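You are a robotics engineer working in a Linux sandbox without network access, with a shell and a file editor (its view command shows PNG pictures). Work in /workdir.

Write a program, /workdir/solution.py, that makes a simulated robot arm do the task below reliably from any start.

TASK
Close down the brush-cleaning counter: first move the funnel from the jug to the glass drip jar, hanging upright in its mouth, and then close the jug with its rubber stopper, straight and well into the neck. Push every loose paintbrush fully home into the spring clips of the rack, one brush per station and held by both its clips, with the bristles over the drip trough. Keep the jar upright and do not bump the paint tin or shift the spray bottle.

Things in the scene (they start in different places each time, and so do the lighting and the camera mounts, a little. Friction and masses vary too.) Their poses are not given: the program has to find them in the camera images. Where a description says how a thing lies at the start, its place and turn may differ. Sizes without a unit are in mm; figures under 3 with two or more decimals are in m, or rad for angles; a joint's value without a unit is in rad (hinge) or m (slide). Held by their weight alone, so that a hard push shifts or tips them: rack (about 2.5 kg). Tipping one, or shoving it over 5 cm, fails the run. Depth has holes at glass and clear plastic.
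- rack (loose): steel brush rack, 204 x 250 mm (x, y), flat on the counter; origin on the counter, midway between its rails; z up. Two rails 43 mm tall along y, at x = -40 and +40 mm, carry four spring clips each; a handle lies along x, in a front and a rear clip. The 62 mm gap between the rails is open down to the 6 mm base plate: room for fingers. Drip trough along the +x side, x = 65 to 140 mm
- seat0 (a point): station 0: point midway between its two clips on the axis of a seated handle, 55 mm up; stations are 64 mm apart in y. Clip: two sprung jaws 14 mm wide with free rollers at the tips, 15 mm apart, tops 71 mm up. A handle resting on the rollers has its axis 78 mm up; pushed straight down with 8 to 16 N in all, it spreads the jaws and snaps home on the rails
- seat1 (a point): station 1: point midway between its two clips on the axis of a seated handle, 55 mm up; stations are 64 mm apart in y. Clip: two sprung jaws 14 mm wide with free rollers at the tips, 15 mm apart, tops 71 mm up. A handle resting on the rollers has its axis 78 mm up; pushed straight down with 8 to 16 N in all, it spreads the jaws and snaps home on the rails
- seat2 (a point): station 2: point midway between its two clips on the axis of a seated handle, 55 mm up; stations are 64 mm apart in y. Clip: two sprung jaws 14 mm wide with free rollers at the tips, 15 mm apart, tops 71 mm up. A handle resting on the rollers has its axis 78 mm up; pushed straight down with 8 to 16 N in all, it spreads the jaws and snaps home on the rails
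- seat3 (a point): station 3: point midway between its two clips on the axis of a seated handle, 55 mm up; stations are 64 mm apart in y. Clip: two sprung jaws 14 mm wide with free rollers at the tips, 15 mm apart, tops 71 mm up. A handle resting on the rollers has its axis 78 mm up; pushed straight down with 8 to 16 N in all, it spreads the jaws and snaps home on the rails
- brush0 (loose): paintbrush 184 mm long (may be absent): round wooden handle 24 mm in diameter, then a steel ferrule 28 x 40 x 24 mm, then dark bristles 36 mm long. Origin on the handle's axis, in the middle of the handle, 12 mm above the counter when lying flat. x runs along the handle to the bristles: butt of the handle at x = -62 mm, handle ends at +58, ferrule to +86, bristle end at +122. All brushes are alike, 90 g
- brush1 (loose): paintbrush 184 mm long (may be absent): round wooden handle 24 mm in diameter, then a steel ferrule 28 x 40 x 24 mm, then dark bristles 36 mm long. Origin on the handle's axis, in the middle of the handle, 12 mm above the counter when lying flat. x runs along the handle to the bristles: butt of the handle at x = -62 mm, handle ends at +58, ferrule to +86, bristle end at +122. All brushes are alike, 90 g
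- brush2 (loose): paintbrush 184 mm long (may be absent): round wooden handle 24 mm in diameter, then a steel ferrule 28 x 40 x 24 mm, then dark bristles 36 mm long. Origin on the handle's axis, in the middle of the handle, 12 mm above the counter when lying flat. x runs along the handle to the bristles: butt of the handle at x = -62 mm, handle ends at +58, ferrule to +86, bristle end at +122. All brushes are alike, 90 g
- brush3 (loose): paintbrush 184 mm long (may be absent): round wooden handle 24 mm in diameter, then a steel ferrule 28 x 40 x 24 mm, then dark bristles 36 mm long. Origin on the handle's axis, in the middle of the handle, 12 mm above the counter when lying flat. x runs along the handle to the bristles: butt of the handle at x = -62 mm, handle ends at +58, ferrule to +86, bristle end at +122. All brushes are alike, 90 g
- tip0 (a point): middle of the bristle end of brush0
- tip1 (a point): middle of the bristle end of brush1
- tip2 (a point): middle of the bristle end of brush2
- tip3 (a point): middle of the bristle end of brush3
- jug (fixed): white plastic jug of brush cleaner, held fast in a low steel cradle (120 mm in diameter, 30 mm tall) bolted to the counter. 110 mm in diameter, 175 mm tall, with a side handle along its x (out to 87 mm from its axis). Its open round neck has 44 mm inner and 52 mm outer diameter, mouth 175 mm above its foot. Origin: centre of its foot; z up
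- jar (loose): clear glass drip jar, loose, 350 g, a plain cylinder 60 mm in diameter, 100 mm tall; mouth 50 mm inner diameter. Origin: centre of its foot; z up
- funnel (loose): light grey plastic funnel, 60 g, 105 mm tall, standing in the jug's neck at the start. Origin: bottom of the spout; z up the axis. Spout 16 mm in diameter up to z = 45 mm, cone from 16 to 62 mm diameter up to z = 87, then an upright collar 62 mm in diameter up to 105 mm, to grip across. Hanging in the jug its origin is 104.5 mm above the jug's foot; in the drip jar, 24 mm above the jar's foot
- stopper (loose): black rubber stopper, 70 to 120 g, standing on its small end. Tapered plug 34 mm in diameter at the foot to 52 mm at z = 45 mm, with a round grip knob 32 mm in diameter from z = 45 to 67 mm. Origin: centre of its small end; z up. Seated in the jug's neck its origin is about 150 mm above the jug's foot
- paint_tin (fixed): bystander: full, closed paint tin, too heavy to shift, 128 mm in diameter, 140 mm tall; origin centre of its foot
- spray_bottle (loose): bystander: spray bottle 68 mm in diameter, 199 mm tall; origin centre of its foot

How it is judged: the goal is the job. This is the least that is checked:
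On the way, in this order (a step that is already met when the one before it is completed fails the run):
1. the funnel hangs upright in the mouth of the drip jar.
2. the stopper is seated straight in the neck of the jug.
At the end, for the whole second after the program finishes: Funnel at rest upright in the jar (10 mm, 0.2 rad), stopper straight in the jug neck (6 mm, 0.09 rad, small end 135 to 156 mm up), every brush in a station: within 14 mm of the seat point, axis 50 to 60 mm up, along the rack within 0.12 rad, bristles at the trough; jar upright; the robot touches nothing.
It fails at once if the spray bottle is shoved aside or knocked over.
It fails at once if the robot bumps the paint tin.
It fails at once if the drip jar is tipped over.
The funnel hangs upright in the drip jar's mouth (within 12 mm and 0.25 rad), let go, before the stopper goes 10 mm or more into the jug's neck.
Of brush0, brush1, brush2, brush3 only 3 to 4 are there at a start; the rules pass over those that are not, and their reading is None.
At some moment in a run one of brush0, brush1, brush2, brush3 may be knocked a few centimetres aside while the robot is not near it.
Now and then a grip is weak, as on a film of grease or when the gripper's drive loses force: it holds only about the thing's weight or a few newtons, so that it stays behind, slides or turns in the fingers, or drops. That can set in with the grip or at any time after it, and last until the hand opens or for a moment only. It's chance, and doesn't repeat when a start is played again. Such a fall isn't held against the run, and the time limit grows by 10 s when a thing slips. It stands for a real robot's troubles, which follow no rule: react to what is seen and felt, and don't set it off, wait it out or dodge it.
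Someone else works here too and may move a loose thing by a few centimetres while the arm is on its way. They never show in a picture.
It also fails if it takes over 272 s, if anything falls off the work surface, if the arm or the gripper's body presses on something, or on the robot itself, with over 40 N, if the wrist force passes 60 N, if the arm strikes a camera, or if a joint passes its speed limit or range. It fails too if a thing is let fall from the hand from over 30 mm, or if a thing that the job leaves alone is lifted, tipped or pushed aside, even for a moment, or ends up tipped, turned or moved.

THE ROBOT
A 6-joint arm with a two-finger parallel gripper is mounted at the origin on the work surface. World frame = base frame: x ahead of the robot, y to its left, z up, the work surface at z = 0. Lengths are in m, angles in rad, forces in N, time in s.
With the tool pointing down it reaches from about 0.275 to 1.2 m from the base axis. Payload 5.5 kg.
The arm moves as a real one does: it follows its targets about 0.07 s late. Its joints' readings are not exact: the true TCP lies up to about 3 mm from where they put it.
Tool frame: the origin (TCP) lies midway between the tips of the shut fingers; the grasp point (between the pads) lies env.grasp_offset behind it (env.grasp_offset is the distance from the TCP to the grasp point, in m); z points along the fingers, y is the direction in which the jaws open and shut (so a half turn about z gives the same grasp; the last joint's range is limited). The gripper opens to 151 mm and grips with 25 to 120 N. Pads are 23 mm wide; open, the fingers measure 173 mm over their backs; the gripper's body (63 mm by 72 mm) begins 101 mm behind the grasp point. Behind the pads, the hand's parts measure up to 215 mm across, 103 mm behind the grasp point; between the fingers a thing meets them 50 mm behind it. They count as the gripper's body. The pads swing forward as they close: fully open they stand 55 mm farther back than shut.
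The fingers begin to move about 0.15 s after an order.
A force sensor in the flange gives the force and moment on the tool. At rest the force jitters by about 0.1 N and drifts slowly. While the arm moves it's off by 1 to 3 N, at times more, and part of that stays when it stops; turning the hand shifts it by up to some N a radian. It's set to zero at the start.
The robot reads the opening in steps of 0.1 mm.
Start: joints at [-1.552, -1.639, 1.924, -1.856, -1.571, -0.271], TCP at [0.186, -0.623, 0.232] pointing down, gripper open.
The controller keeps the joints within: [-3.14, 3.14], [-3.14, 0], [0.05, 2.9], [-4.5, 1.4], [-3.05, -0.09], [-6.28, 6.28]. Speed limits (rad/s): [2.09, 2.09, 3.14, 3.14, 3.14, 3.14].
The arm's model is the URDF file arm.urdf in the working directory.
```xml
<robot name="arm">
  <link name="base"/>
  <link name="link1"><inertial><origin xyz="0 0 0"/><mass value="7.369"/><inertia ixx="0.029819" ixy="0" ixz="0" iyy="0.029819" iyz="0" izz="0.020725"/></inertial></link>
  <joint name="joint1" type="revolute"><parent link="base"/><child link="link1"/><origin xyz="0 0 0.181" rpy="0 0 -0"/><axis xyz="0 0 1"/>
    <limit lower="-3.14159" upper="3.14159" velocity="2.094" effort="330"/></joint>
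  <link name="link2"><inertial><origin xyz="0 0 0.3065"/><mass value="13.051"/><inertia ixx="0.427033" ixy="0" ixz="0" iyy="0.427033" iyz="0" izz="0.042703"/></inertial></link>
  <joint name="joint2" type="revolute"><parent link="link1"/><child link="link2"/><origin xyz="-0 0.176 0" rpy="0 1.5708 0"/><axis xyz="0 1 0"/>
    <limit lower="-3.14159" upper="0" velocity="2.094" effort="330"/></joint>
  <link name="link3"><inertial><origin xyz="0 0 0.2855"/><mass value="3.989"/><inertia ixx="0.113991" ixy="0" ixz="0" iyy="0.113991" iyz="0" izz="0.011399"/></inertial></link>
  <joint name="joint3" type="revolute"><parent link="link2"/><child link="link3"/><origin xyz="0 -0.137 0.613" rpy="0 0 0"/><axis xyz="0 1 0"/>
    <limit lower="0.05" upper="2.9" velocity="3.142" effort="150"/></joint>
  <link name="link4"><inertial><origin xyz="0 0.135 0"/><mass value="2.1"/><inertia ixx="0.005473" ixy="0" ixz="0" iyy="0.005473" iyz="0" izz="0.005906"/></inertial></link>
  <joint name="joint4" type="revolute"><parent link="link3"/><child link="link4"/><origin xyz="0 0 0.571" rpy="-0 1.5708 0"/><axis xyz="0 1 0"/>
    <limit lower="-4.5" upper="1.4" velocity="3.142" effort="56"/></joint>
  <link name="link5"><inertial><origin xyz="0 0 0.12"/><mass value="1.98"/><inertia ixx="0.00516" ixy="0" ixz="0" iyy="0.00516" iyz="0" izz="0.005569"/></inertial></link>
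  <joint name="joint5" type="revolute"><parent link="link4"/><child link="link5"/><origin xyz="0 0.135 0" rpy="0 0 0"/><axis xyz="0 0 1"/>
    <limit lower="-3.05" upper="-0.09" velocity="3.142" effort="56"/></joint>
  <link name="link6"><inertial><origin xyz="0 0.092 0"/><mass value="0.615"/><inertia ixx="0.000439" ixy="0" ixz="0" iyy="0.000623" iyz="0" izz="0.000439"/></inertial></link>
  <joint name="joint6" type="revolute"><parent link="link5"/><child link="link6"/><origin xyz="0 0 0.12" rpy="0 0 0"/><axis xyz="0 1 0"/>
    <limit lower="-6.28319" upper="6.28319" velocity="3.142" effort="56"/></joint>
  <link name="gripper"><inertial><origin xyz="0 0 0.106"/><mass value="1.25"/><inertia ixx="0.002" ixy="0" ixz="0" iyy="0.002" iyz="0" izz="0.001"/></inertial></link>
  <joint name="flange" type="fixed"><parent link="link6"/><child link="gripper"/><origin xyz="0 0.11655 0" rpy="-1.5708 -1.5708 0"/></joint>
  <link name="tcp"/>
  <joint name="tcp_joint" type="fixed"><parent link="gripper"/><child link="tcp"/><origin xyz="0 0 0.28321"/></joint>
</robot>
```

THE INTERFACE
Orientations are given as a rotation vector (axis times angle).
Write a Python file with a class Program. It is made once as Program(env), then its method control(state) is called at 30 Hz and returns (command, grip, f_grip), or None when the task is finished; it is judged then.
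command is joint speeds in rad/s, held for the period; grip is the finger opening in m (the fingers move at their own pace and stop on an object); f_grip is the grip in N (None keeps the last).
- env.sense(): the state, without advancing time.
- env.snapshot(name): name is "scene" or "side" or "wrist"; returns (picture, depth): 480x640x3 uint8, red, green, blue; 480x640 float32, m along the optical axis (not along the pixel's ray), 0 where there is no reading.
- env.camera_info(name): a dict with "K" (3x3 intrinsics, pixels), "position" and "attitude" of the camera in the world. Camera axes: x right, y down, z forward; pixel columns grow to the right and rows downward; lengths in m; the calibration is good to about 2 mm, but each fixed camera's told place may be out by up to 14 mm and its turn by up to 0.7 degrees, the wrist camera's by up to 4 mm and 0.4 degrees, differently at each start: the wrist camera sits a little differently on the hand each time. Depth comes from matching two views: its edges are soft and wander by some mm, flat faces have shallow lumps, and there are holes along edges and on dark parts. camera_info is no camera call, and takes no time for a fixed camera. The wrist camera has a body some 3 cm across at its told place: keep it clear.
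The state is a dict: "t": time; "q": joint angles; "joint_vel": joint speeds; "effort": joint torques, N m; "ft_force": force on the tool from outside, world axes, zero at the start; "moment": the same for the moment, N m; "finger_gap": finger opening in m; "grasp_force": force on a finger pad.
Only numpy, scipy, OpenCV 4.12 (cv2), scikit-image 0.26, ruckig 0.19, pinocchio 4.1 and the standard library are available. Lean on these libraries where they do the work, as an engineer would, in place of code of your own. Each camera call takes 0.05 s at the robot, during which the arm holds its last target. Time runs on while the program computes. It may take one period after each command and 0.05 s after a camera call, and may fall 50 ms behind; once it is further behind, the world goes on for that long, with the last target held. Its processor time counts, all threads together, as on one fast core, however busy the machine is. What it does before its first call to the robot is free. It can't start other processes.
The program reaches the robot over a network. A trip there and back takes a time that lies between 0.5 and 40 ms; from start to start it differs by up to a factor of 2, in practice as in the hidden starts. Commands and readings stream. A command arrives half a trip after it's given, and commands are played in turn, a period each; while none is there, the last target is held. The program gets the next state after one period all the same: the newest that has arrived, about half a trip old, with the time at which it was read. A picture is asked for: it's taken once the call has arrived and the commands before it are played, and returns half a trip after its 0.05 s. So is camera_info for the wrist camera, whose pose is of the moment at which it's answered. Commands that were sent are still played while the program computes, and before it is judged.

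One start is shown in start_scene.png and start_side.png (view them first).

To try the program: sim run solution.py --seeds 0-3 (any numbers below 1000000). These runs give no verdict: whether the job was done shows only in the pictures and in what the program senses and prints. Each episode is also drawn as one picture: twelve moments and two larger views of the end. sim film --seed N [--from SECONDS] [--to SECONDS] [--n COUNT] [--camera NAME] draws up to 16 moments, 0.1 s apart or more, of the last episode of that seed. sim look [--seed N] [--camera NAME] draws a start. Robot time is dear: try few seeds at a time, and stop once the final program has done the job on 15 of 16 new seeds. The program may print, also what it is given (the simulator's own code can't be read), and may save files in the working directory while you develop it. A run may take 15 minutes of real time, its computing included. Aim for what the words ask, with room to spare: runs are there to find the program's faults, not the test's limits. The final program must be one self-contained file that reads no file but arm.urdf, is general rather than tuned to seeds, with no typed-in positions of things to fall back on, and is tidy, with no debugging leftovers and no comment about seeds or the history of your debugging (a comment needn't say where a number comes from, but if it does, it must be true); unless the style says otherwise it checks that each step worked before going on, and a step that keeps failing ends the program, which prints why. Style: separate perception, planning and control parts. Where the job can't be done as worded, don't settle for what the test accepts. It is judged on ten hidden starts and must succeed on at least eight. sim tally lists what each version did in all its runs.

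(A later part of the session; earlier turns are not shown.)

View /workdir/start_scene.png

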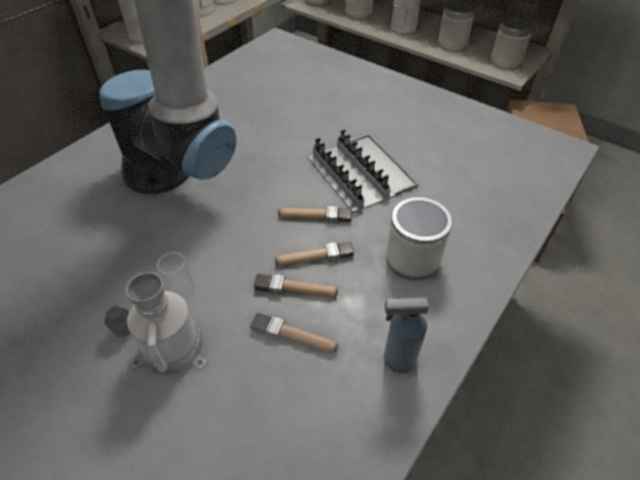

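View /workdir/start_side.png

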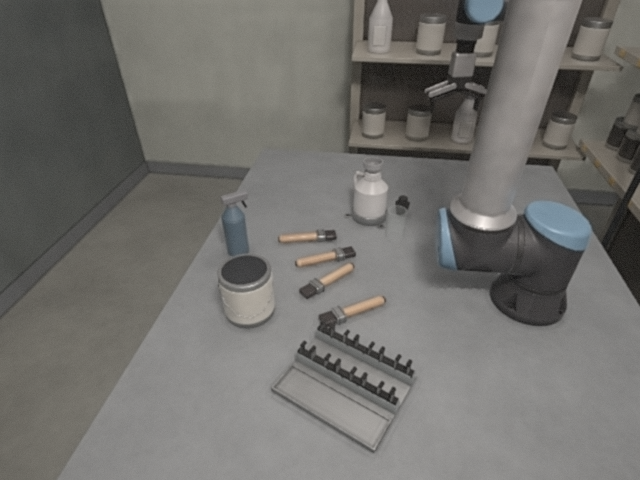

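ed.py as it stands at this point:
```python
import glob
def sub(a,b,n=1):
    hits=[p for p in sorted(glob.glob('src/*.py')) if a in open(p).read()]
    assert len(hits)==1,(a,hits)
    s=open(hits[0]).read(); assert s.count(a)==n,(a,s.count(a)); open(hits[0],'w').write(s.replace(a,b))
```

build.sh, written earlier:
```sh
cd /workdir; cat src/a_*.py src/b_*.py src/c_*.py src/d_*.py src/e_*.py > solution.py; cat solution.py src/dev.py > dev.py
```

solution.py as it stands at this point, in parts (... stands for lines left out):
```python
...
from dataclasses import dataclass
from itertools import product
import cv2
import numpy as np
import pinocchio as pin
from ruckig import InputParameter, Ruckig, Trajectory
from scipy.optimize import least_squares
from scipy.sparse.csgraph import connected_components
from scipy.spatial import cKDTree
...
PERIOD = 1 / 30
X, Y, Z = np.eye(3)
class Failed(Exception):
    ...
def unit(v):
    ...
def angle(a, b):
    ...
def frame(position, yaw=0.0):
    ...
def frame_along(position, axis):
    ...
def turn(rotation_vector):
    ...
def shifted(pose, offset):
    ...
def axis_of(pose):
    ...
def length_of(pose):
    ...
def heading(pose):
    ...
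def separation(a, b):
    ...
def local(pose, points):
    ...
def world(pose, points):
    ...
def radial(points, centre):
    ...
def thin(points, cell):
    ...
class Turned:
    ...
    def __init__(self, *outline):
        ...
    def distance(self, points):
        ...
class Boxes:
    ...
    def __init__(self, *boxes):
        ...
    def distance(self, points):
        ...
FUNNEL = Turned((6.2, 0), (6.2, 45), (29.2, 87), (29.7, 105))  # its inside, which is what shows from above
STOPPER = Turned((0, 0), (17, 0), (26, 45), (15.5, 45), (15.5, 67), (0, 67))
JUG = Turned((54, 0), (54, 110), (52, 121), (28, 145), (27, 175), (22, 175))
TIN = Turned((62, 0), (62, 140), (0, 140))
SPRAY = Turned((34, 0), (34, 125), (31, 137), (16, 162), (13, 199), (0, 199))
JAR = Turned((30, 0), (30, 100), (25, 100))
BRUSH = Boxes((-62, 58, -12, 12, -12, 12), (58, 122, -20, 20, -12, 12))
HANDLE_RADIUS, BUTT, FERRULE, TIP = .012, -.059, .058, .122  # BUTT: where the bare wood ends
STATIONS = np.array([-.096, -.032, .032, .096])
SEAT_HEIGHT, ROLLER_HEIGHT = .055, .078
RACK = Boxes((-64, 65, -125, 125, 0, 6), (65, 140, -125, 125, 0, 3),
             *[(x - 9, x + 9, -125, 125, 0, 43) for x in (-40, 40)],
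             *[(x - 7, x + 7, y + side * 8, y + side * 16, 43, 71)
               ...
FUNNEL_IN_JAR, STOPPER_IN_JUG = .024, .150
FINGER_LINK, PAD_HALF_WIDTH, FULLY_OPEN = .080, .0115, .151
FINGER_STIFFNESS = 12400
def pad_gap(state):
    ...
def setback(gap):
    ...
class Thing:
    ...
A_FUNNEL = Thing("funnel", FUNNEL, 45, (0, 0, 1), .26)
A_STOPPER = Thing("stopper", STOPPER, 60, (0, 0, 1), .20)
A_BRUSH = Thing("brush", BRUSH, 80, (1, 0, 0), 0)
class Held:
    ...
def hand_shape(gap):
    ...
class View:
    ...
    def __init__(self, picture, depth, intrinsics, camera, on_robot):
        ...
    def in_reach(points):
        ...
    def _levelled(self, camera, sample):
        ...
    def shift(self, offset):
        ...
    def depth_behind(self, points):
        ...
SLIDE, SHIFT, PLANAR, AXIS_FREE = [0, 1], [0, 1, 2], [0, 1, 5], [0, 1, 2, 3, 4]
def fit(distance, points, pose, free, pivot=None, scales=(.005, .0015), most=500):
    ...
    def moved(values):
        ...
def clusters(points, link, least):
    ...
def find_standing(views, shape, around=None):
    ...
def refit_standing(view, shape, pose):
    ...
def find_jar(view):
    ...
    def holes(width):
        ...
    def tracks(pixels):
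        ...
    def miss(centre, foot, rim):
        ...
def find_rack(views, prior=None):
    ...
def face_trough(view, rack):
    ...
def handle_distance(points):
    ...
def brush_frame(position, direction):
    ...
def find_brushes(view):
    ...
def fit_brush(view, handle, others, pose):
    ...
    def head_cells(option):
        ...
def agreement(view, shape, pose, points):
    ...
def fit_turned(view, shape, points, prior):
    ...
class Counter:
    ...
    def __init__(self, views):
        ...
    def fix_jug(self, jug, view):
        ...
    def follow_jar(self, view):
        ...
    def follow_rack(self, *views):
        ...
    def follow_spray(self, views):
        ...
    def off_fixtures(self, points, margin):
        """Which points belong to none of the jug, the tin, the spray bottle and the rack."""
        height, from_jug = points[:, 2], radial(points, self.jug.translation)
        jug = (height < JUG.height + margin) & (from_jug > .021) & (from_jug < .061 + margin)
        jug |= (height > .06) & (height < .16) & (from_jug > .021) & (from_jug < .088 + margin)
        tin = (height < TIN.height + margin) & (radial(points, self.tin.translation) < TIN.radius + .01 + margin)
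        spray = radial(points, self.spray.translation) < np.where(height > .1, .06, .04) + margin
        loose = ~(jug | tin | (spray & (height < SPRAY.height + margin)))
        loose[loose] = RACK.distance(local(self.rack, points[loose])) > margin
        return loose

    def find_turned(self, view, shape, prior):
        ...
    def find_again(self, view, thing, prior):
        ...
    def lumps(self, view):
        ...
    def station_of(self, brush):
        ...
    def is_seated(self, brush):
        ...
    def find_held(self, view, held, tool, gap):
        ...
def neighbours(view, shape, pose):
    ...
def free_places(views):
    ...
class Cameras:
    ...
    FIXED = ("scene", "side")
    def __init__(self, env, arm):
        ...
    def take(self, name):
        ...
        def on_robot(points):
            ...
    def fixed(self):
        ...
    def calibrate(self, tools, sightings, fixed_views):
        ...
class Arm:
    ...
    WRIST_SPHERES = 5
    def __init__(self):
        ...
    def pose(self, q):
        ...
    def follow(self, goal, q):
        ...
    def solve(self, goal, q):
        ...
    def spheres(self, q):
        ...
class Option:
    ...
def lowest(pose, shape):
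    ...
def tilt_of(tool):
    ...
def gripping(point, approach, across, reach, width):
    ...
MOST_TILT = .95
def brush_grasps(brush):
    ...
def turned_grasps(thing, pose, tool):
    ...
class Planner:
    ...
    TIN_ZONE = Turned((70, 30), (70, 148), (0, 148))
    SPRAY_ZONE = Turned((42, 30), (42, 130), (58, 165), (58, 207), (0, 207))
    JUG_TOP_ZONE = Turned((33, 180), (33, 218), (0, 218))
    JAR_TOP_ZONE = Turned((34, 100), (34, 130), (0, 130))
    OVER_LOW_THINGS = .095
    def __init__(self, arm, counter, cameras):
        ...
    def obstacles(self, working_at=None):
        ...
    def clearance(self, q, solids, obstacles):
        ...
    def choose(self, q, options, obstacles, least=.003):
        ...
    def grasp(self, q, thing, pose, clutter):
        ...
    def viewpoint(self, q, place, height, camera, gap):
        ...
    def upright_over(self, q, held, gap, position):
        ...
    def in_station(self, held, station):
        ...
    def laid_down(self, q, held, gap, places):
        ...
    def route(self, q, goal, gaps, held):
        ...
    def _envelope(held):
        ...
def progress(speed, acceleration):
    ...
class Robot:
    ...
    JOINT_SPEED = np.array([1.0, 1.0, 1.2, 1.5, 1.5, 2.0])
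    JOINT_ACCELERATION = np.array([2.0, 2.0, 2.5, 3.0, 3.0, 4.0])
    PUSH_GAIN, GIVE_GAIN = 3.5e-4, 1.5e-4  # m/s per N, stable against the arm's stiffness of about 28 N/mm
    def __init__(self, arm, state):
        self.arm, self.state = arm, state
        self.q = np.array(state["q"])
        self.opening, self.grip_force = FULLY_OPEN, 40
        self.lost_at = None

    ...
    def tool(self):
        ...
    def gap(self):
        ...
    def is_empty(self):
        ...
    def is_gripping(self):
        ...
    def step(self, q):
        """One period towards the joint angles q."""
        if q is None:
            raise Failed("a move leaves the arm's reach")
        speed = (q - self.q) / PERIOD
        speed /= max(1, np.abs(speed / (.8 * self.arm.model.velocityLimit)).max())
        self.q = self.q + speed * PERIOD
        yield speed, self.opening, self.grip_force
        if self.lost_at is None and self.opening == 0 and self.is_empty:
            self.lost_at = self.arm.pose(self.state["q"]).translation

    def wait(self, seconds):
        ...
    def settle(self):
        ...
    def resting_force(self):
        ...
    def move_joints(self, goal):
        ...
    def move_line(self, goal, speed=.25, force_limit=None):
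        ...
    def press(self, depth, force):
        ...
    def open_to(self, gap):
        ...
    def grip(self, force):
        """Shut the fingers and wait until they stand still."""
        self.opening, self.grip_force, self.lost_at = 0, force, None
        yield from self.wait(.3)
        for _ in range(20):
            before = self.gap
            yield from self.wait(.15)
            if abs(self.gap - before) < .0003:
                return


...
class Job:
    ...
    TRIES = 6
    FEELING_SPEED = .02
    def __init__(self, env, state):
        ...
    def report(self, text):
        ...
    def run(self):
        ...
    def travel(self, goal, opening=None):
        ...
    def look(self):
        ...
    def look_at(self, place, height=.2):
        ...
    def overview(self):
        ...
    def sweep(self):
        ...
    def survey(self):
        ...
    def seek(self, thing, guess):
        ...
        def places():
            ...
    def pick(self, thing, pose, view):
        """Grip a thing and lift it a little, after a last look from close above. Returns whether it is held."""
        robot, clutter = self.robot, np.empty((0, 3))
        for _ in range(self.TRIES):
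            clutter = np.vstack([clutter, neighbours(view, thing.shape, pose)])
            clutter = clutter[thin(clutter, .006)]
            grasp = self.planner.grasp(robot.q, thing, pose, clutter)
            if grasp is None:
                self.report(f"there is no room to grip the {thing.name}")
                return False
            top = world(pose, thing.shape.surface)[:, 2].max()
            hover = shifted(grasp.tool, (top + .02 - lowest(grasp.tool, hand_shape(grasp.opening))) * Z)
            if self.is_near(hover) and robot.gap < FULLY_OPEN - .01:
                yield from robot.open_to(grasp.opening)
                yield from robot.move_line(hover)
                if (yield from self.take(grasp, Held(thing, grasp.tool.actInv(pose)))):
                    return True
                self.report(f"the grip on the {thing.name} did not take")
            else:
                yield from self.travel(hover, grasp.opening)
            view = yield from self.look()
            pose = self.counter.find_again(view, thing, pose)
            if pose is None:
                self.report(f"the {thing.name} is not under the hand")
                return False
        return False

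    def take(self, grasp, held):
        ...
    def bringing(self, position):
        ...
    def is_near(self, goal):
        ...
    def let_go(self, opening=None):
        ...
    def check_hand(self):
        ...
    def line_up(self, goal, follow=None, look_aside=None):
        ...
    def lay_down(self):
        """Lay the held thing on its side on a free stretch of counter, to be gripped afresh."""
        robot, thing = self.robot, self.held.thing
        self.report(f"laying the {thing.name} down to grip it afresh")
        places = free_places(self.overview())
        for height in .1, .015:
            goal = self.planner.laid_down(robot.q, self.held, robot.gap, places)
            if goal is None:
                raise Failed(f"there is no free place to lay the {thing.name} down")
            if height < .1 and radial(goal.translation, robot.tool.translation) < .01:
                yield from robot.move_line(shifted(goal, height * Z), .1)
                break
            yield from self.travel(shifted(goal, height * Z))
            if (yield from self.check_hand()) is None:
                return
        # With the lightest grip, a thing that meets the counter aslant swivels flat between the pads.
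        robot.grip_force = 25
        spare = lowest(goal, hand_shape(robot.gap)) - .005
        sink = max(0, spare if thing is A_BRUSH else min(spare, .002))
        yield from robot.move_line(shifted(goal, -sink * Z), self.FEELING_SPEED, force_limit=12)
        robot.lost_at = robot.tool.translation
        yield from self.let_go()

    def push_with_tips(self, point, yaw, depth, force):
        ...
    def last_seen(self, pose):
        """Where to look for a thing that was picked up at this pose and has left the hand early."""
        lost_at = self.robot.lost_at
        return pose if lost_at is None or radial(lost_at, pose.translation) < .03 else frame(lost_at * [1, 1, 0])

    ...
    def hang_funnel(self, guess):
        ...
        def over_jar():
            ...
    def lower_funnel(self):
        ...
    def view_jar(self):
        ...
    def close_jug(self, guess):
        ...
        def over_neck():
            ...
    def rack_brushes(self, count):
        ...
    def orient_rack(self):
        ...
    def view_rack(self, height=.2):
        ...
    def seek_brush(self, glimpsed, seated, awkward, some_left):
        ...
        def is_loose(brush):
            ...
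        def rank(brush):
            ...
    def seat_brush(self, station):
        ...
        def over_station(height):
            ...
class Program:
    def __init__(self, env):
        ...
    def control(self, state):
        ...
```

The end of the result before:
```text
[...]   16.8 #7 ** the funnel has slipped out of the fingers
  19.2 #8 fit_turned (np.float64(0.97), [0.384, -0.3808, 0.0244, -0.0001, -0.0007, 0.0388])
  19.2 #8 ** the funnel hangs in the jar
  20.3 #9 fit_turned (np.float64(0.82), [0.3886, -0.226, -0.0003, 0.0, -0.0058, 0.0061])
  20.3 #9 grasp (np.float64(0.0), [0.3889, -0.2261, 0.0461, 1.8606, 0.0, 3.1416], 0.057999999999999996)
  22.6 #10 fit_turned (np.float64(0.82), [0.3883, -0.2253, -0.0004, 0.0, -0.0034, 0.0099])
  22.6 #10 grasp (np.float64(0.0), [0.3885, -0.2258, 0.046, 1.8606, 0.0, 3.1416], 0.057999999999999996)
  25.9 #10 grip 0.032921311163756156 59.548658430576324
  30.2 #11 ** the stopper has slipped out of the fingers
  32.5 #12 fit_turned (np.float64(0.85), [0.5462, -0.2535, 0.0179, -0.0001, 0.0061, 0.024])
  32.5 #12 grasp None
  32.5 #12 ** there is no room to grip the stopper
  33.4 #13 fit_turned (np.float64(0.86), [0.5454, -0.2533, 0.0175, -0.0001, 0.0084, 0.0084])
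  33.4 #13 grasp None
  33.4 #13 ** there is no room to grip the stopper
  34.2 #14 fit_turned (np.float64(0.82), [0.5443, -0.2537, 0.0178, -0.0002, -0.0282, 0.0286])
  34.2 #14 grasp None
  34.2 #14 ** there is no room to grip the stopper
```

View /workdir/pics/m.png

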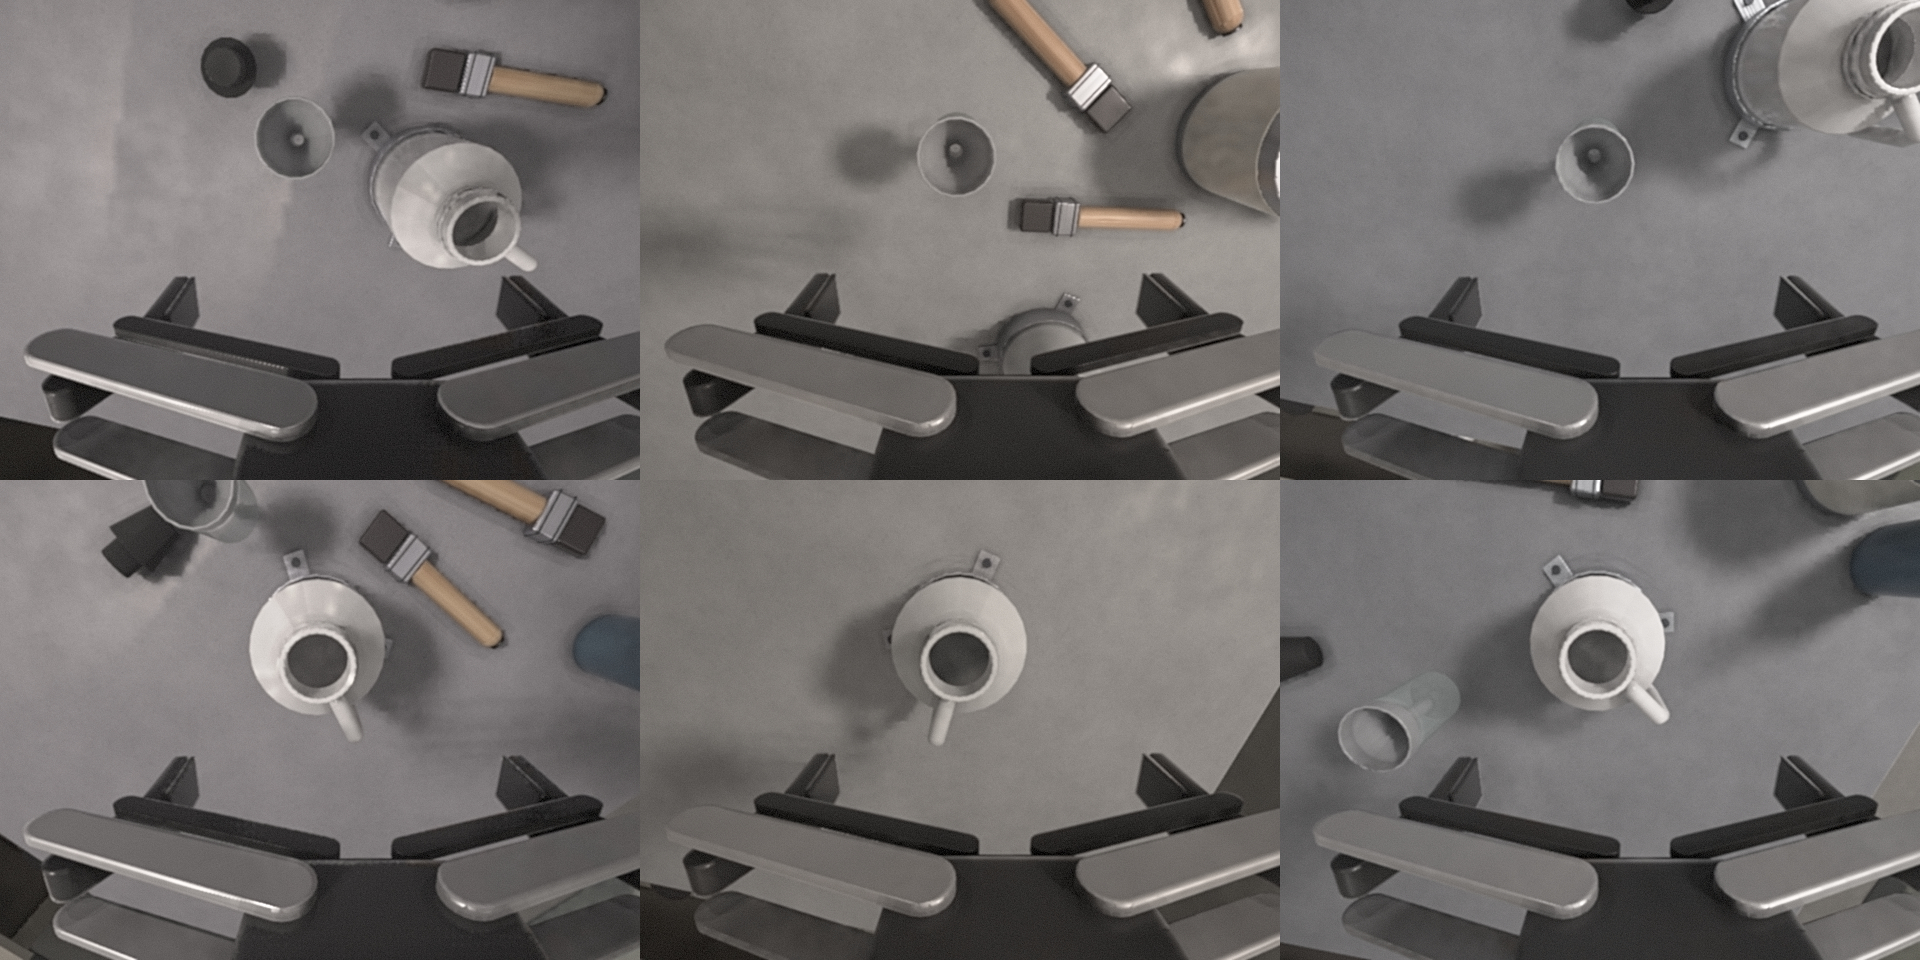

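```bash
cd /workdir; python - <<'E'
from ed import sub
sub('''        jug = (height < JUG.height + margin) & (from_jug > .021) & (from_jug < .061 + margin)
        jug |= (height > .06) & (height < .16) & (from_jug > .021) & (from_jug < .088 + margin)
''','''        jug = (height < JUG.height + margin) & (from_jug < .061 + margin)
        jug |= (height > .06) & (height < .16) & (from_jug < .088 + margin)
        jug &= (height < .145) | (from_jug > .021)
''')
sub('''        if self.lost_at is None and self.opening == 0 and self.is_empty:
            self.lost_at = self.arm.pose(self.state["q"]).translation
''','''        if self.state["grasp_force"] > 1:
            self.last_held_at = self.arm.pose(self.state["q"]).translation
''')
sub("        self.lost_at = None\n","        self.last_held_at = None\n")
sub("self.opening, self.grip_force, self.lost_at = 0, force, None","self.opening, self.grip_force = 0, force")
sub("        robot.lost_at = robot.tool.translation\n","")
sub('''        lost_at = self.robot.lost_at
        return pose if lost_at is None or radial(lost_at, pose.translation) < .03 else frame(lost_at * [1, 1, 0])''','''        place = self.robot.last_held_at
        return pose if place is None or radial(place, pose.translation) < .03 else frame(place * [1, 1, 0])''')
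sub('''        robot, clutter = self.robot, np.empty((0, 3))
''','''        robot, clutter = self.robot, np.empty((0, 3))
        robot.last_held_at = None
''')
E
sh build.sh; cat > inj1.py <<'E'
def run(self):
    try:
        stopper,n=yield from self.survey()
        yield from self.hang_funnel(shifted(self.counter.jug, .1045 * Z))
        yield from self.close_jug(stopper)
    except Failed as e: print('FAILED',e)
Job.run=run
TMAX=150
DROPPED=set()
_mj=Robot.move_joints
def mj(s,goal):
    h=PROG.job.held; a=s.q.copy()
    g=_mj(s,goal); drop=h is not None and h.thing.name not in DROPPED and abs(goal-a).max()>.1
    n=0
    for c in g:
        if drop and abs(s.q-a).max()>(.03 if h.thing is A_FUNNEL else .0)*abs(goal-a).max():
            DROPPED.add(h.thing.name); n+=1
            if n<9: c=(c[0],s.gap+.01,c[2])
        yield c
    if drop: yield from s.wait(.8)
Robot.move_joints=mj
E
cat dev.py inj1.py > d2.py; time sim run d2.py --seeds 20-23
```

```text
seed 20: ran (85.39 s, 6.21 s of it while the program computed)
  peaks (forces smoothed over 0.04 s; joint_speed as a share of its limit): {'wrist_N': 19.51, 'joint_speed': 0.63}; upsets: ['jar was moved 26 mm at 8.6 s']
  printed:
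      16.1 s  the funnel has slipped out of the fingers
      42.7 s  the funnel hangs in the jar
      53.7 s  the stopper has slipped out of the fingers
      83.8 s  the stopper is seated in the jug
    log 25732340
    27 pictures
seed 21: ran (102.99 s, 8.37 s of it while the program computed)
  peaks (forces smoothed over 0.04 s; joint_speed as a share of its limit): {'wrist_N': 16.88, 'joint_speed': 0.63}; upsets: ['brush0 knocked at 40.5 s']
  printed:
      16.3 s  the funnel has slipped out of the fingers
      26.8 s  there is no room to grip the funnel
      36.9 s  laying the funnel down to grip it afresh
      72.0 s  the funnel hangs in the jar
      83.0 s  the stopper has slipped out of the fingers
    FAILED the stopper is nowhere to be seen
    log 25737113
    41 pictures
seed 22: ran (109.4 s, 6.6 s of it while the program computed)
  peaks (forces smoothed over 0.04 s; joint_speed as a share of its limit): {'wrist_N': 20.05, 'joint_speed': 0.63}
  printed:
      16.5 s  the funnel has slipped out of the fingers
      40.9 s  the funnel hangs in the jar
      51.9 s  the stopper has slipped out of the fingers
      65.7 s  laying the stopper down to grip it afresh
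      86.6 s  the grip on the stopper did not take
     107.8 s  the stopper is seated in the jug
    log 25799939
    29 pictures
seed 23: ran (86.55 s, 5.65 s of it while the program computed)
  peaks (forces smoothed over 0.04 s; joint_speed as a share of its limit): {'wrist_N': 20.25, 'joint_speed': 0.63}; upsets: ['jar was moved 27 mm at 2.3 s', 'brush3 knocked at 32.9 s']
  printed:
      16.4 s  the funnel has slipped out of the fingers
      29.8 s  the grip on the funnel did not take
      53.0 s  the funnel hangs in the jar
      64.2 s  the stopper has slipped out of the fingers
      85.0 s  the stopper is seated in the jug
    log 25724710
    24 pictures
seed 20 drawn, picture: /workdir/pics/film_23_20.png
seed 21 drawn, picture: /workdir/pics/film_23_21.png
seed 22 drawn, picture: /workdir/pics/film_23_22.png
seed 23 drawn, picture: /workdir/pics/film_23_23.png
4 run

real	4m3.136s
user	0m0.024s
sys	0m0.004s
```

```bash
cd /workdir; for r in 25737113 25799939 25724710 25732340; do awk '$1>14' data/$r/ev.txt | grep -v brushes| cut -c1-150; echo; done
```

View /workdir/pics/film_23_21.png

```text
  16.3 #7 ** the funnel has slipped out of the fingers
  18.5 #8 fit_turned (np.float64(0.89), [0.5246, -0.2755, 0.0079, -1.5985, 0.7718, 1.3084])
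  18.5 #8 grasp (np.float64(3.43), [0.4372, -0.2426, 0.0127, 2.7818, 0.0006, 3.141], 0.088)
  21.4 #9 fit_turned (np.float64(0.72), [0.5833, -0.2041, 0.0435, 2.5027, 0.7629, 2.144])
  21.4 #9 grasp (np.float64(11.19), [0.5608, -0.2056, 0.0227, -3.0757, 0.2106, 2.9294], 0.041999999999999996)
  24.1 #10 fit_turned (np.float64(0.97), [0.5244, -0.2744, 0.0085, 0.6262, 0.9026, 1.307])
  24.1 #10 grasp (np.float64(3.43), [0.4364, -0.243, 0.0135, 2.7989, 0.002, 3.1396], 0.088)
  26.8 #11 fit_turned (np.float64(0.71), [0.5837, -0.2038, 0.0438, 2.5443, 0.7703, 2.1459])
  26.8 #11 grasp None
  26.8 #11 ** there is no room to grip the funnel
  29.1 #12 fit_turned (np.float64(0.93), [0.5239, -0.2746, 0.0084, -1.5918, 0.7706, 1.3116])
  29.1 #12 grasp (np.float64(3.43), [0.436, -0.2428, 0.013, 2.7941, -0.0026, 3.139], 0.088)
  31.4 #13 fit_turned (np.float64(0.97), [0.5247, -0.2747, 0.0084, -1.5885, 0.77, 1.3106])
  31.4 #13 grasp (np.float64(3.43), [0.4367, -0.2431, 0.0131, 2.7967, -0.0016, 3.14], 0.088)
  35.9 #13 grip 0.06395197122671284 47.11964321123919
  36.9 #13 ** laying the funnel down to grip it afresh
  39.8 #16 find_held ([-0.094, 0.0002, 0.0048, -1.8998, -0.7697, 1.8326], 'prior', [-0.0934, -0.0, 0.0048, -1.8998, -0.7697, 1.8326])
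  42.2 #16 CONTACT [0.2269, -0.3534, 0.0128, 3.1416, 0.0001, 3.1415] goal [0.2269, -0.3534, 0.0088, 3.1416, 0.0, 3.1416] {'force_limit': 12}
  45.3 #17 fit_turned (np.float64(0.93), [0.3204, -0.3541, 0.0082, -1.2667, 0.7535, 1.3086])
  45.3 #17 grasp (np.float64(1.71), [0.2359, -0.3534, 0.018, 3.1329, -0.6015, 2.4963], 0.088)
  48.1 #18 fit_turned (np.float64(0.98), [0.3198, -0.3531, 0.0076, -1.2563, 0.7516, 1.3023])
  48.1 #18 grasp (np.float64(1.7), [0.2353, -0.3528, 0.0179, 3.1373, -0.5965, 2.5025], 0.088)
  52.8 #18 grip 0.063754175271338 47.22137336459127
  58.3 #19 find_held ([-0.062, 0.0007, 0.0591, -2.3464, -0.4799, 2.4784], 'prior', [-0.0616, 0.0, 0.0586, -2.3464, -0.4799, 2.4784])
  58.3 #19 find_jar None
  60.4 #20 find_jar [0.3816, -0.1436, 0.0, 0.0, 0.0, 0.0]
  62.6 #21 find_held ([-0.0617, 0.0008, 0.0589, -2.3464, -0.4799, 2.4784], 'prior', [-0.062, 0.0007, 0.0591, -2.3464, -0.4799, 2.4784])
  62.6 #21 find_jar [0.3821, -0.1443, 0.0, 0.0, 0.0, 0.0]
  64.0 #22 find_held ([-0.062, 0.0007, 0.0591, -2.3464, -0.4799, 2.4784], 'prior', [-0.0617, 0.0008, 0.0589, -2.3464, -0.4799, 2.4784])
  64.0 #22 find_jar [0.3824, -0.1445, 0.0, 0.0, 0.0, 0.0]
  66.3 #23 find_held ([-0.0621, 0.0005, 0.0592, -2.3464, -0.4799, 2.4784], 'prior', [-0.062, 0.0007, 0.0591, -2.3464, -0.4799, 2.4784])
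  66.3 #23 find_jar [0.3826, -0.1457, 0.0, 0.0, 0.0, 0.0]
  72.0 #24 fit_turned (np.float64(0.95), [0.3839, -0.1449, 0.0246, 0.0002, 0.0303, 0.0335])
  72.0 #24 ** the funnel hangs in the jar
  73.4 #25 fit_turned (np.float64(0.82), [0.4032, -0.4416, -0.0002, 0.0, 0.0048, 0.0059])
  73.4 #25 grasp (np.float64(0.0), [0.403, -0.4415, 0.0462, 3.1373, 0.0, 3.1416], 0.057999999999999996)
  75.5 #26 fit_turned (np.float64(0.84), [0.4025, -0.4422, -0.0003, -0.0001, -0.0136, 0.0147])
  75.5 #26 grasp (np.float64(0.0), [0.4031, -0.4419, 0.0461, 3.1373, 0.0, 3.1416], 0.057999999999999996)
  78.7 #26 grip 0.03302947603841366 59.61270287632942
  83.0 #27 ** the stopper has slipped out of the fingers
  89.8 #32 fit_turned (np.float64(0.27), [0.4031, -0.1471, 0.1282, 3.1408, 0.693, 2.3692])
  92.7 #34 fit_turned (np.float64(0.22), [0.3998, -0.1547, 0.1288, 1.5045, 0.431, 2.3974])
  94.5 #35 fit_turned (np.float64(0.54), [0.377, -0.1582, 0.1414, -0.1332, 0.0627, 2.447])

  16.5 #7 ** the funnel has slipped out of the fingers
  18.6 #8 fit_turned (np.float64(0.92), [0.548, -0.3133, 0.0091, 0.8124, 0.2298, 1.3181])
  18.6 #8 grasp (np.float64(1.74), [0.6057, -0.3751, 0.0181, 2.3221, 0.609, 2.4867], 0.088)
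  21.6 #9 fit_turned (np.float64(0.94), [0.5481, -0.3142, 0.0086, 0.8148, 0.2292, 1.3093])
  21.6 #9 grasp (np.float64(1.71), [0.6058, -0.3759, 0.0183, 2.3225, 0.6021, 2.4955], 0.088)
  26.3 #9 grip 0.0638549057352949 47.19323111765675
  31.4 #10 find_held ([0.063, 0.0006, 0.0574, 1.3806, -0.1461, 2.4784], 'prior', [0.0616, -0.0, 0.0586, 1.3806, -0.1461, 2.4784])
  31.4 #10 find_jar [0.3866, -0.3756, 0.0, 0.0, 0.0, 0.0]
  33.0 #11 find_held ([0.063, 0.0007, 0.0575, 1.3806, -0.1461, 2.4784], 'prior', [0.063, 0.0006, 0.0574, 1.3806, -0.1461, 2.4784])
  33.0 #11 find_jar [0.3867, -0.3754, 0.0, 0.0, 0.0, 0.0]
  35.3 #12 find_held ([0.0631, 0.0005, 0.0573, 1.3806, -0.1461, 2.4784], 'prior', [0.063, 0.0007, 0.0575, 1.3806, -0.1461, 2.4784])
  35.3 #12 find_jar [0.3868, -0.3756, 0.0, 0.0, 0.0, 0.0]
  40.9 #13 fit_turned (np.float64(0.92), [0.3871, -0.3762, 0.0245, 0.0002, 0.0153, 0.0198])
  40.9 #13 ** the funnel hangs in the jar
  42.0 #14 fit_turned (np.float64(0.82), [0.3889, -0.2262, -0.0002, -0.0, 0.0014, 0.0148])
  42.0 #14 grasp (np.float64(0.0), [0.3888, -0.2255, 0.0462, 2.3225, 0.0, 3.1416], 0.057999999999999996)
  44.2 #15 fit_turned (np.float64(0.89), [0.3879, -0.2254, -0.0004, -0.0001, -0.0103, 0.0134])
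  44.2 #15 grasp (np.float64(0.0), [0.3884, -0.2258, 0.046, 2.3225, 0.0, 3.1416], 0.057999999999999996)
  47.6 #15 grip 0.03292341092964141 59.57469552755356
  51.9 #16 ** the stopper has slipped out of the fingers
  54.2 #17 fit_turned (np.float64(0.46), [0.3859, -0.345, 0.1122, 0.1573, -0.7418, 1.6895])
  54.2 #17 fit_turned (np.float64(0.75), [0.2611, -0.3773, 0.0412, 0.0063, 0.1394, 2.9746])
  54.2 #17 grasp (np.float64(13.21), [0.2674, -0.3734, 0.0227, 1.1585, 0.6973, 2.3424], 0.066)
  57.7 #18 fit_turned (np.float64(0.92), [0.2334, -0.4122, 0.0161, -0.6143, -0.3404, 1.3644])
  57.7 #18 grasp (np.float64(3.43), [0.2713, -0.3662, 0.018, 0.8806, -0.0554, 3.0862], 0.057999999999999996)
  60.6 #19 fit_turned (np.float64(0.89), [0.2319, -0.4136, 0.0158, -0.6311, -0.3437, 1.369])
  60.6 #19 grasp (np.float64(3.43), [0.2705, -0.3683, 0.0175, 0.8647, -0.06, 3.0816], 0.057999999999999996)
  64.7 #19 grip 0.03262440194191471 59.69858407974243
  65.7 #19 ** laying the stopper down to grip it afresh
  70.4 #22 find_held ([-0.056, 0.0005, 0.0222, 1.3878, 0.3049, 2.0877], 'prior', [-0.0593, -0.0, 0.0053, 1.4742, 0.3388, 1.8326])
  72.9 #22 CONTACT [0.0717, 0.4142, 0.0196, 0.7854, -0.3083, 2.8282] goal [0.0714, 0.4139, 0.0184, 0.7854, -0.309, 2.8274] {'force_limit': 12}
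  76.3 #23 fit_turned (np.float64(0.92), [0.0295, 0.3723, 0.0156, -0.5723, -0.6807, 1.3585])
  76.3 #23 grasp (np.float64(1.85), [0.0672, 0.4109, 0.0205, 0.7969, -0.6406, 2.4463], 0.057999999999999996)
  78.8 #24 fit_turned (np.float64(0.89), [0.0298, 0.3716, 0.0164, -0.5911, -0.6836, 1.3784])
  78.8 #24 grasp (np.float64(1.9), [0.0677, 0.4103, 0.0203, 0.7962, -0.6558, 2.4264], 0.057999999999999996)
  83.2 #24 grip 0.03251322152755722 60.87434694170952
  86.6 #24 ** the grip on the stopper did not take
  86.7 #25 fit_turned (np.float64(0.87), [0.0299, 0.3709, 0.017, -0.5881, -0.6832, 1.3777])
  86.7 #25 grasp (np.float64(1.9), [0.0677, 0.4096, 0.0209, 0.7987, -0.6552, 2.4271], 0.057999999999999996)
  88.3 #26 fit_turned (np.float64(0.87), [0.0303, 0.3711, 0.0162, -0.581, -0.6821, 1.3754])
  88.3 #26 grasp (np.float64(1.89), [0.0678, 0.41, 0.0202, 0.8041, -0.6535, 2.4295], 0.057999999999999996)
  92.5 #26 grip 0.03255241051330105 60.083090364933014
  98.9 #27 find_held ([-0.0399, -0.0002, 0.0382, 0.9194, 0.4281, 2.4784], 'prior', [-0.0383, 0.0, 0.0384, 0.9194, 0.4281, 2.4784])
 104.7 #27 press True [ -0.3239   0.4704 -11.7698] z 0.19987131900122262 dt 2.3
 107.8 #28 fit_turned (np.float64(0.85), [0.5438, -0.2494, 0.1472, 0.0, -0.0046, 0.0047])
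 107.8 #28 ** the stopper is seated in the jug

  16.4 #7 ** the funnel has slipped out of the fingers
  18.5 #8 fit_turned (np.float64(0.2), [0.3979, -0.3045, 0.1183, -1.5455, 0.0515, 3.0874])
  18.5 #8 fit_turned (np.float64(0.92), [0.4761, -0.3644, 0.0079, 0.366, 0.5807, 1.3045])
  18.5 #8 grasp (np.float64(1.7), [0.4904, -0.4477, 0.018, 1.7409, 0.5982, 2.5003], 0.088)
  21.6 #9 fit_turned (np.float64(0.96), [0.4776, -0.3672, 0.0085, 0.3639, 0.5811, 1.3091])
  21.6 #9 grasp (np.float64(1.71), [0.492, -0.4505, 0.0182, 1.7422, 0.6019, 2.4957], 0.088)
  26.4 #9 grip 0.06384896381995327 47.119551367420584
  29.8 #9 ** the grip on the funnel did not take
  29.9 #10 fit_turned (np.float64(0.97), [0.4781, -0.3672, 0.009, 0.3629, 0.5813, 1.3114])
  29.9 #10 grasp (np.float64(1.72), [0.4926, -0.4505, 0.0185, 1.743, 0.6037, 2.4934], 0.088)
  32.0 #11 fit_turned (np.float64(0.95), [0.4781, -0.367, 0.0086, 0.3634, 0.5812, 1.309])
  32.0 #11 grasp (np.float64(1.71), [0.4925, -0.4503, 0.0183, 1.7415, 0.6018, 2.4959], 0.088)
  36.8 #11 grip 0.0638481999296007 47.11007912704872
  41.9 #12 find_held ([0.0678, 0.0, 0.0585, 1.035, -0.3705, 2.4784], 'prior', [0.0616, 0.0, 0.0586, 1.035, -0.3705, 2.4784])
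  41.9 #12 find_jar [0.4097, -0.4352, 0.0, 0.0, 0.0, 0.0]
  43.9 #13 find_held ([0.068, 0.0001, 0.0585, 1.035, -0.3705, 2.4784], 'prior', [0.0678, 0.0, 0.0585, 1.035, -0.3705, 2.4784])
  43.9 #13 find_jar [0.4096, -0.4351, 0.0, 0.0, 0.0, 0.0]
  45.1 #14 find_held ([0.0679, 0.0002, 0.0585, 1.035, -0.3705, 2.4784], 'prior', [0.068, 0.0001, 0.0585, 1.035, -0.3705, 2.4784])
  45.1 #14 find_jar [0.4095, -0.4352, 0.0, 0.0, 0.0, 0.0]
  47.4 #15 find_held ([0.0678, 0.0001, 0.0583, 1.035, -0.3705, 2.4784], 'prior', [0.0679, 0.0002, 0.0585, 1.035, -0.3705, 2.4784])
  47.4 #15 find_jar [0.4097, -0.4355, 0.0, 0.0, 0.0, 0.0]
  53.0 #16 fit_turned (np.float64(0.93), [0.411, -0.4383, 0.0241, 0.0001, 0.0074, 0.0186])
  53.0 #16 ** the funnel hangs in the jar
  54.2 #17 fit_turned (np.float64(0.81), [0.3987, -0.3096, -0.0002, -0.0, -0.0011, 0.0019])
  54.2 #17 grasp (np.float64(0.0), [0.3987, -0.3095, 0.0462, 0.9561, 0.0, 3.1416], 0.057999999999999996)
  56.7 #18 fit_turned (np.float64(0.85), [0.3981, -0.3083, -0.0006, 0.0, -0.0024, 0.0173])
  56.7 #18 grasp (np.float64(0.0), [0.3983, -0.3092, 0.0458, 0.9561, 0.0, 3.1416], 0.057999999999999996)
  60.0 #18 grip 0.03299692667494282 59.209090769290924
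  64.2 #19 ** the stopper has slipped out of the fingers
  66.5 #20 fit_turned (np.float64(0.84), [0.4091, -0.3095, -0.0002, -0.0, 0.0054, 0.0062])
  66.5 #20 grasp (np.float64(0.0), [0.4089, -0.3097, 0.0462, 0.6943, 0.0, 3.1416], 0.057999999999999996)
  68.7 #21 fit_turned (np.float64(0.81), [0.4096, -0.3085, -0.0005, -0.0, 0.009, 0.0163])
  68.7 #21 grasp (np.float64(0.0), [0.4091, -0.3091, 0.0459, 0.6943, 0.0, 3.1416], 0.057999999999999996)
  72.0 #21 grip 0.033002178036420575 59.27420765161514
  76.2 #22 find_held ([0.0012, 0.0001, 0.0478, 0.6943, -0.009, 3.1253], 'prior', [0.0007, -0.0002, 0.0464, 0.6943, -0.009, 3.1253])
  82.2 #22 press True [ -0.015    0.5996 -12.6623] z 0.19219291156634066 dt 2.5
  85.0 #23 fit_turned (np.float64(0.84), [0.5108, -0.2738, 0.1468, -0.0, -0.0027, 0.0075])
  85.0 #23 ** the stopper is seated in the jug

  16.1 #7 ** the funnel has slipped out of the fingers
  18.2 #8 fit_turned (np.float64(0.89), [0.5028, -0.4376, 0.0081, 0.4833, -0.6219, 1.309])
  18.2 #8 grasp (np.float64(1.71), [0.5571, -0.5024, 0.0178, 2.2686, 0.6018, 2.4959], 0.088)
  21.1 #9 fit_turned (np.float64(0.97), [0.5032, -0.4399, 0.0085, 0.5017, -0.6259, 1.3087])
  21.1 #9 grasp (np.float64(1.71), [0.5589, -0.5035, 0.0183, 2.2895, 0.6015, 2.4962], 0.088)
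  26.0 #9 grip 0.06385936986063626 47.24858627188951
  31.2 #10 find_held ([0.0644, 0.0002, 0.0569, 2.1614, 0.399, 2.4784], 'prior', [0.0616, 0.0, 0.0586, 2.1614, 0.399, 2.4784])
  31.2 #10 find_jar [0.3689, -0.3352, 0.0, 0.0, 0.0, 0.0]
  33.3 #11 find_held ([0.0642, 0.0001, 0.0566, 2.1614, 0.399, 2.4784], 'prior', [0.0644, 0.0002, 0.0569, 2.1614, 0.399, 2.4784])
  33.3 #11 find_jar [0.3692, -0.3354, 0.0, 0.0, 0.0, 0.0]
  34.7 #12 find_held ([0.0643, -0.0001, 0.0565, 2.1614, 0.399, 2.4784], 'prior', [0.0642, 0.0001, 0.0566, 2.1614, 0.399, 2.4784])
  34.7 #12 find_jar [0.3693, -0.3354, 0.0, 0.0, 0.0, 0.0]
  37.0 #13 find_held ([0.0643, 0.0002, 0.0567, 2.1614, 0.399, 2.4784], 'prior', [0.0643, -0.0001, 0.0565, 2.1614, 0.399, 2.4784])
  37.0 #13 find_jar [0.3694, -0.3355, 0.0, 0.0, 0.0, 0.0]
  42.7 #14 fit_turned (np.float64(0.96), [0.3684, -0.3354, 0.0245, 0.0, -0.0091, 0.0091])
  42.7 #14 ** the funnel hangs in the jar
  43.9 #15 fit_turned (np.float64(0.85), [0.2917, -0.3022, -0.0001, 0.0, 0.0002, 0.0004])
  43.9 #15 grasp (np.float64(0.0), [0.2917, -0.3022, 0.0463, 2.2895, 0.0, 3.1416], 0.057999999999999996)
  46.0 #16 fit_turned (np.float64(0.88), [0.292, -0.3013, -0.0003, 0.0, -0.0073, 0.009])
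  46.0 #16 grasp (np.float64(0.0), [0.2924, -0.3016, 0.0461, 2.2895, 0.0, 3.1416], 0.057999999999999996)
  49.3 #16 grip 0.03293053807092097 59.66307207942009
  53.7 #17 ** the stopper has slipped out of the fingers
  56.0 #18 fit_turned (np.float64(0.28), [0.3877, -0.3502, 0.1265, 0.6225, -0.2585, 2.3017])
  57.7 #21 fit_turned (np.float64(0.29), [0.3852, -0.3222, 0.1288, -1.4168, 0.4565, 2.4011])
  59.9 #22 fit_turned (np.float64(0.26), [0.348, -0.3446, 0.1267, -3.1369, -0.7192, 2.3])
  62.7 #23 fit_turned (np.float64(0.89), [-0.0268, -0.6075, 0.0157, -0.9678, 0.2936, 1.357])
  62.7 #23 grasp (np.float64(1.84), [0.0155, -0.574, 0.0207, -2.4718, 0.6394, 2.4478], 0.057999999999999996)
  65.5 #24 fit_turned (np.float64(0.91), [-0.0272, -0.6066, 0.016, -0.9771, 0.2917, 1.3643])
  65.5 #24 grasp (np.float64(1.86), [0.0155, -0.5736, 0.0206, -2.484, 0.645, 2.4405], 0.057999999999999996)
  69.7 #24 grip 0.03232755999160582 59.84934389591217
  74.8 #25 find_held ([0.041, 0.0001, 0.0397, -1.3296, -0.1835, 2.4784], 'prior', [0.0383, -0.0, 0.0384, -1.3296, -0.1835, 2.4784])
  80.7 #25 press True [ -0.3849   0.5059 -11.2304] z 0.20232079824761057 dt 2.3
  83.8 #26 fit_turned (np.float64(0.87), [0.5138, -0.3528, 0.148, -0.0001, 0.0318, 0.0322])
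  83.8 #26 ** the stopper is seated in the jug
```

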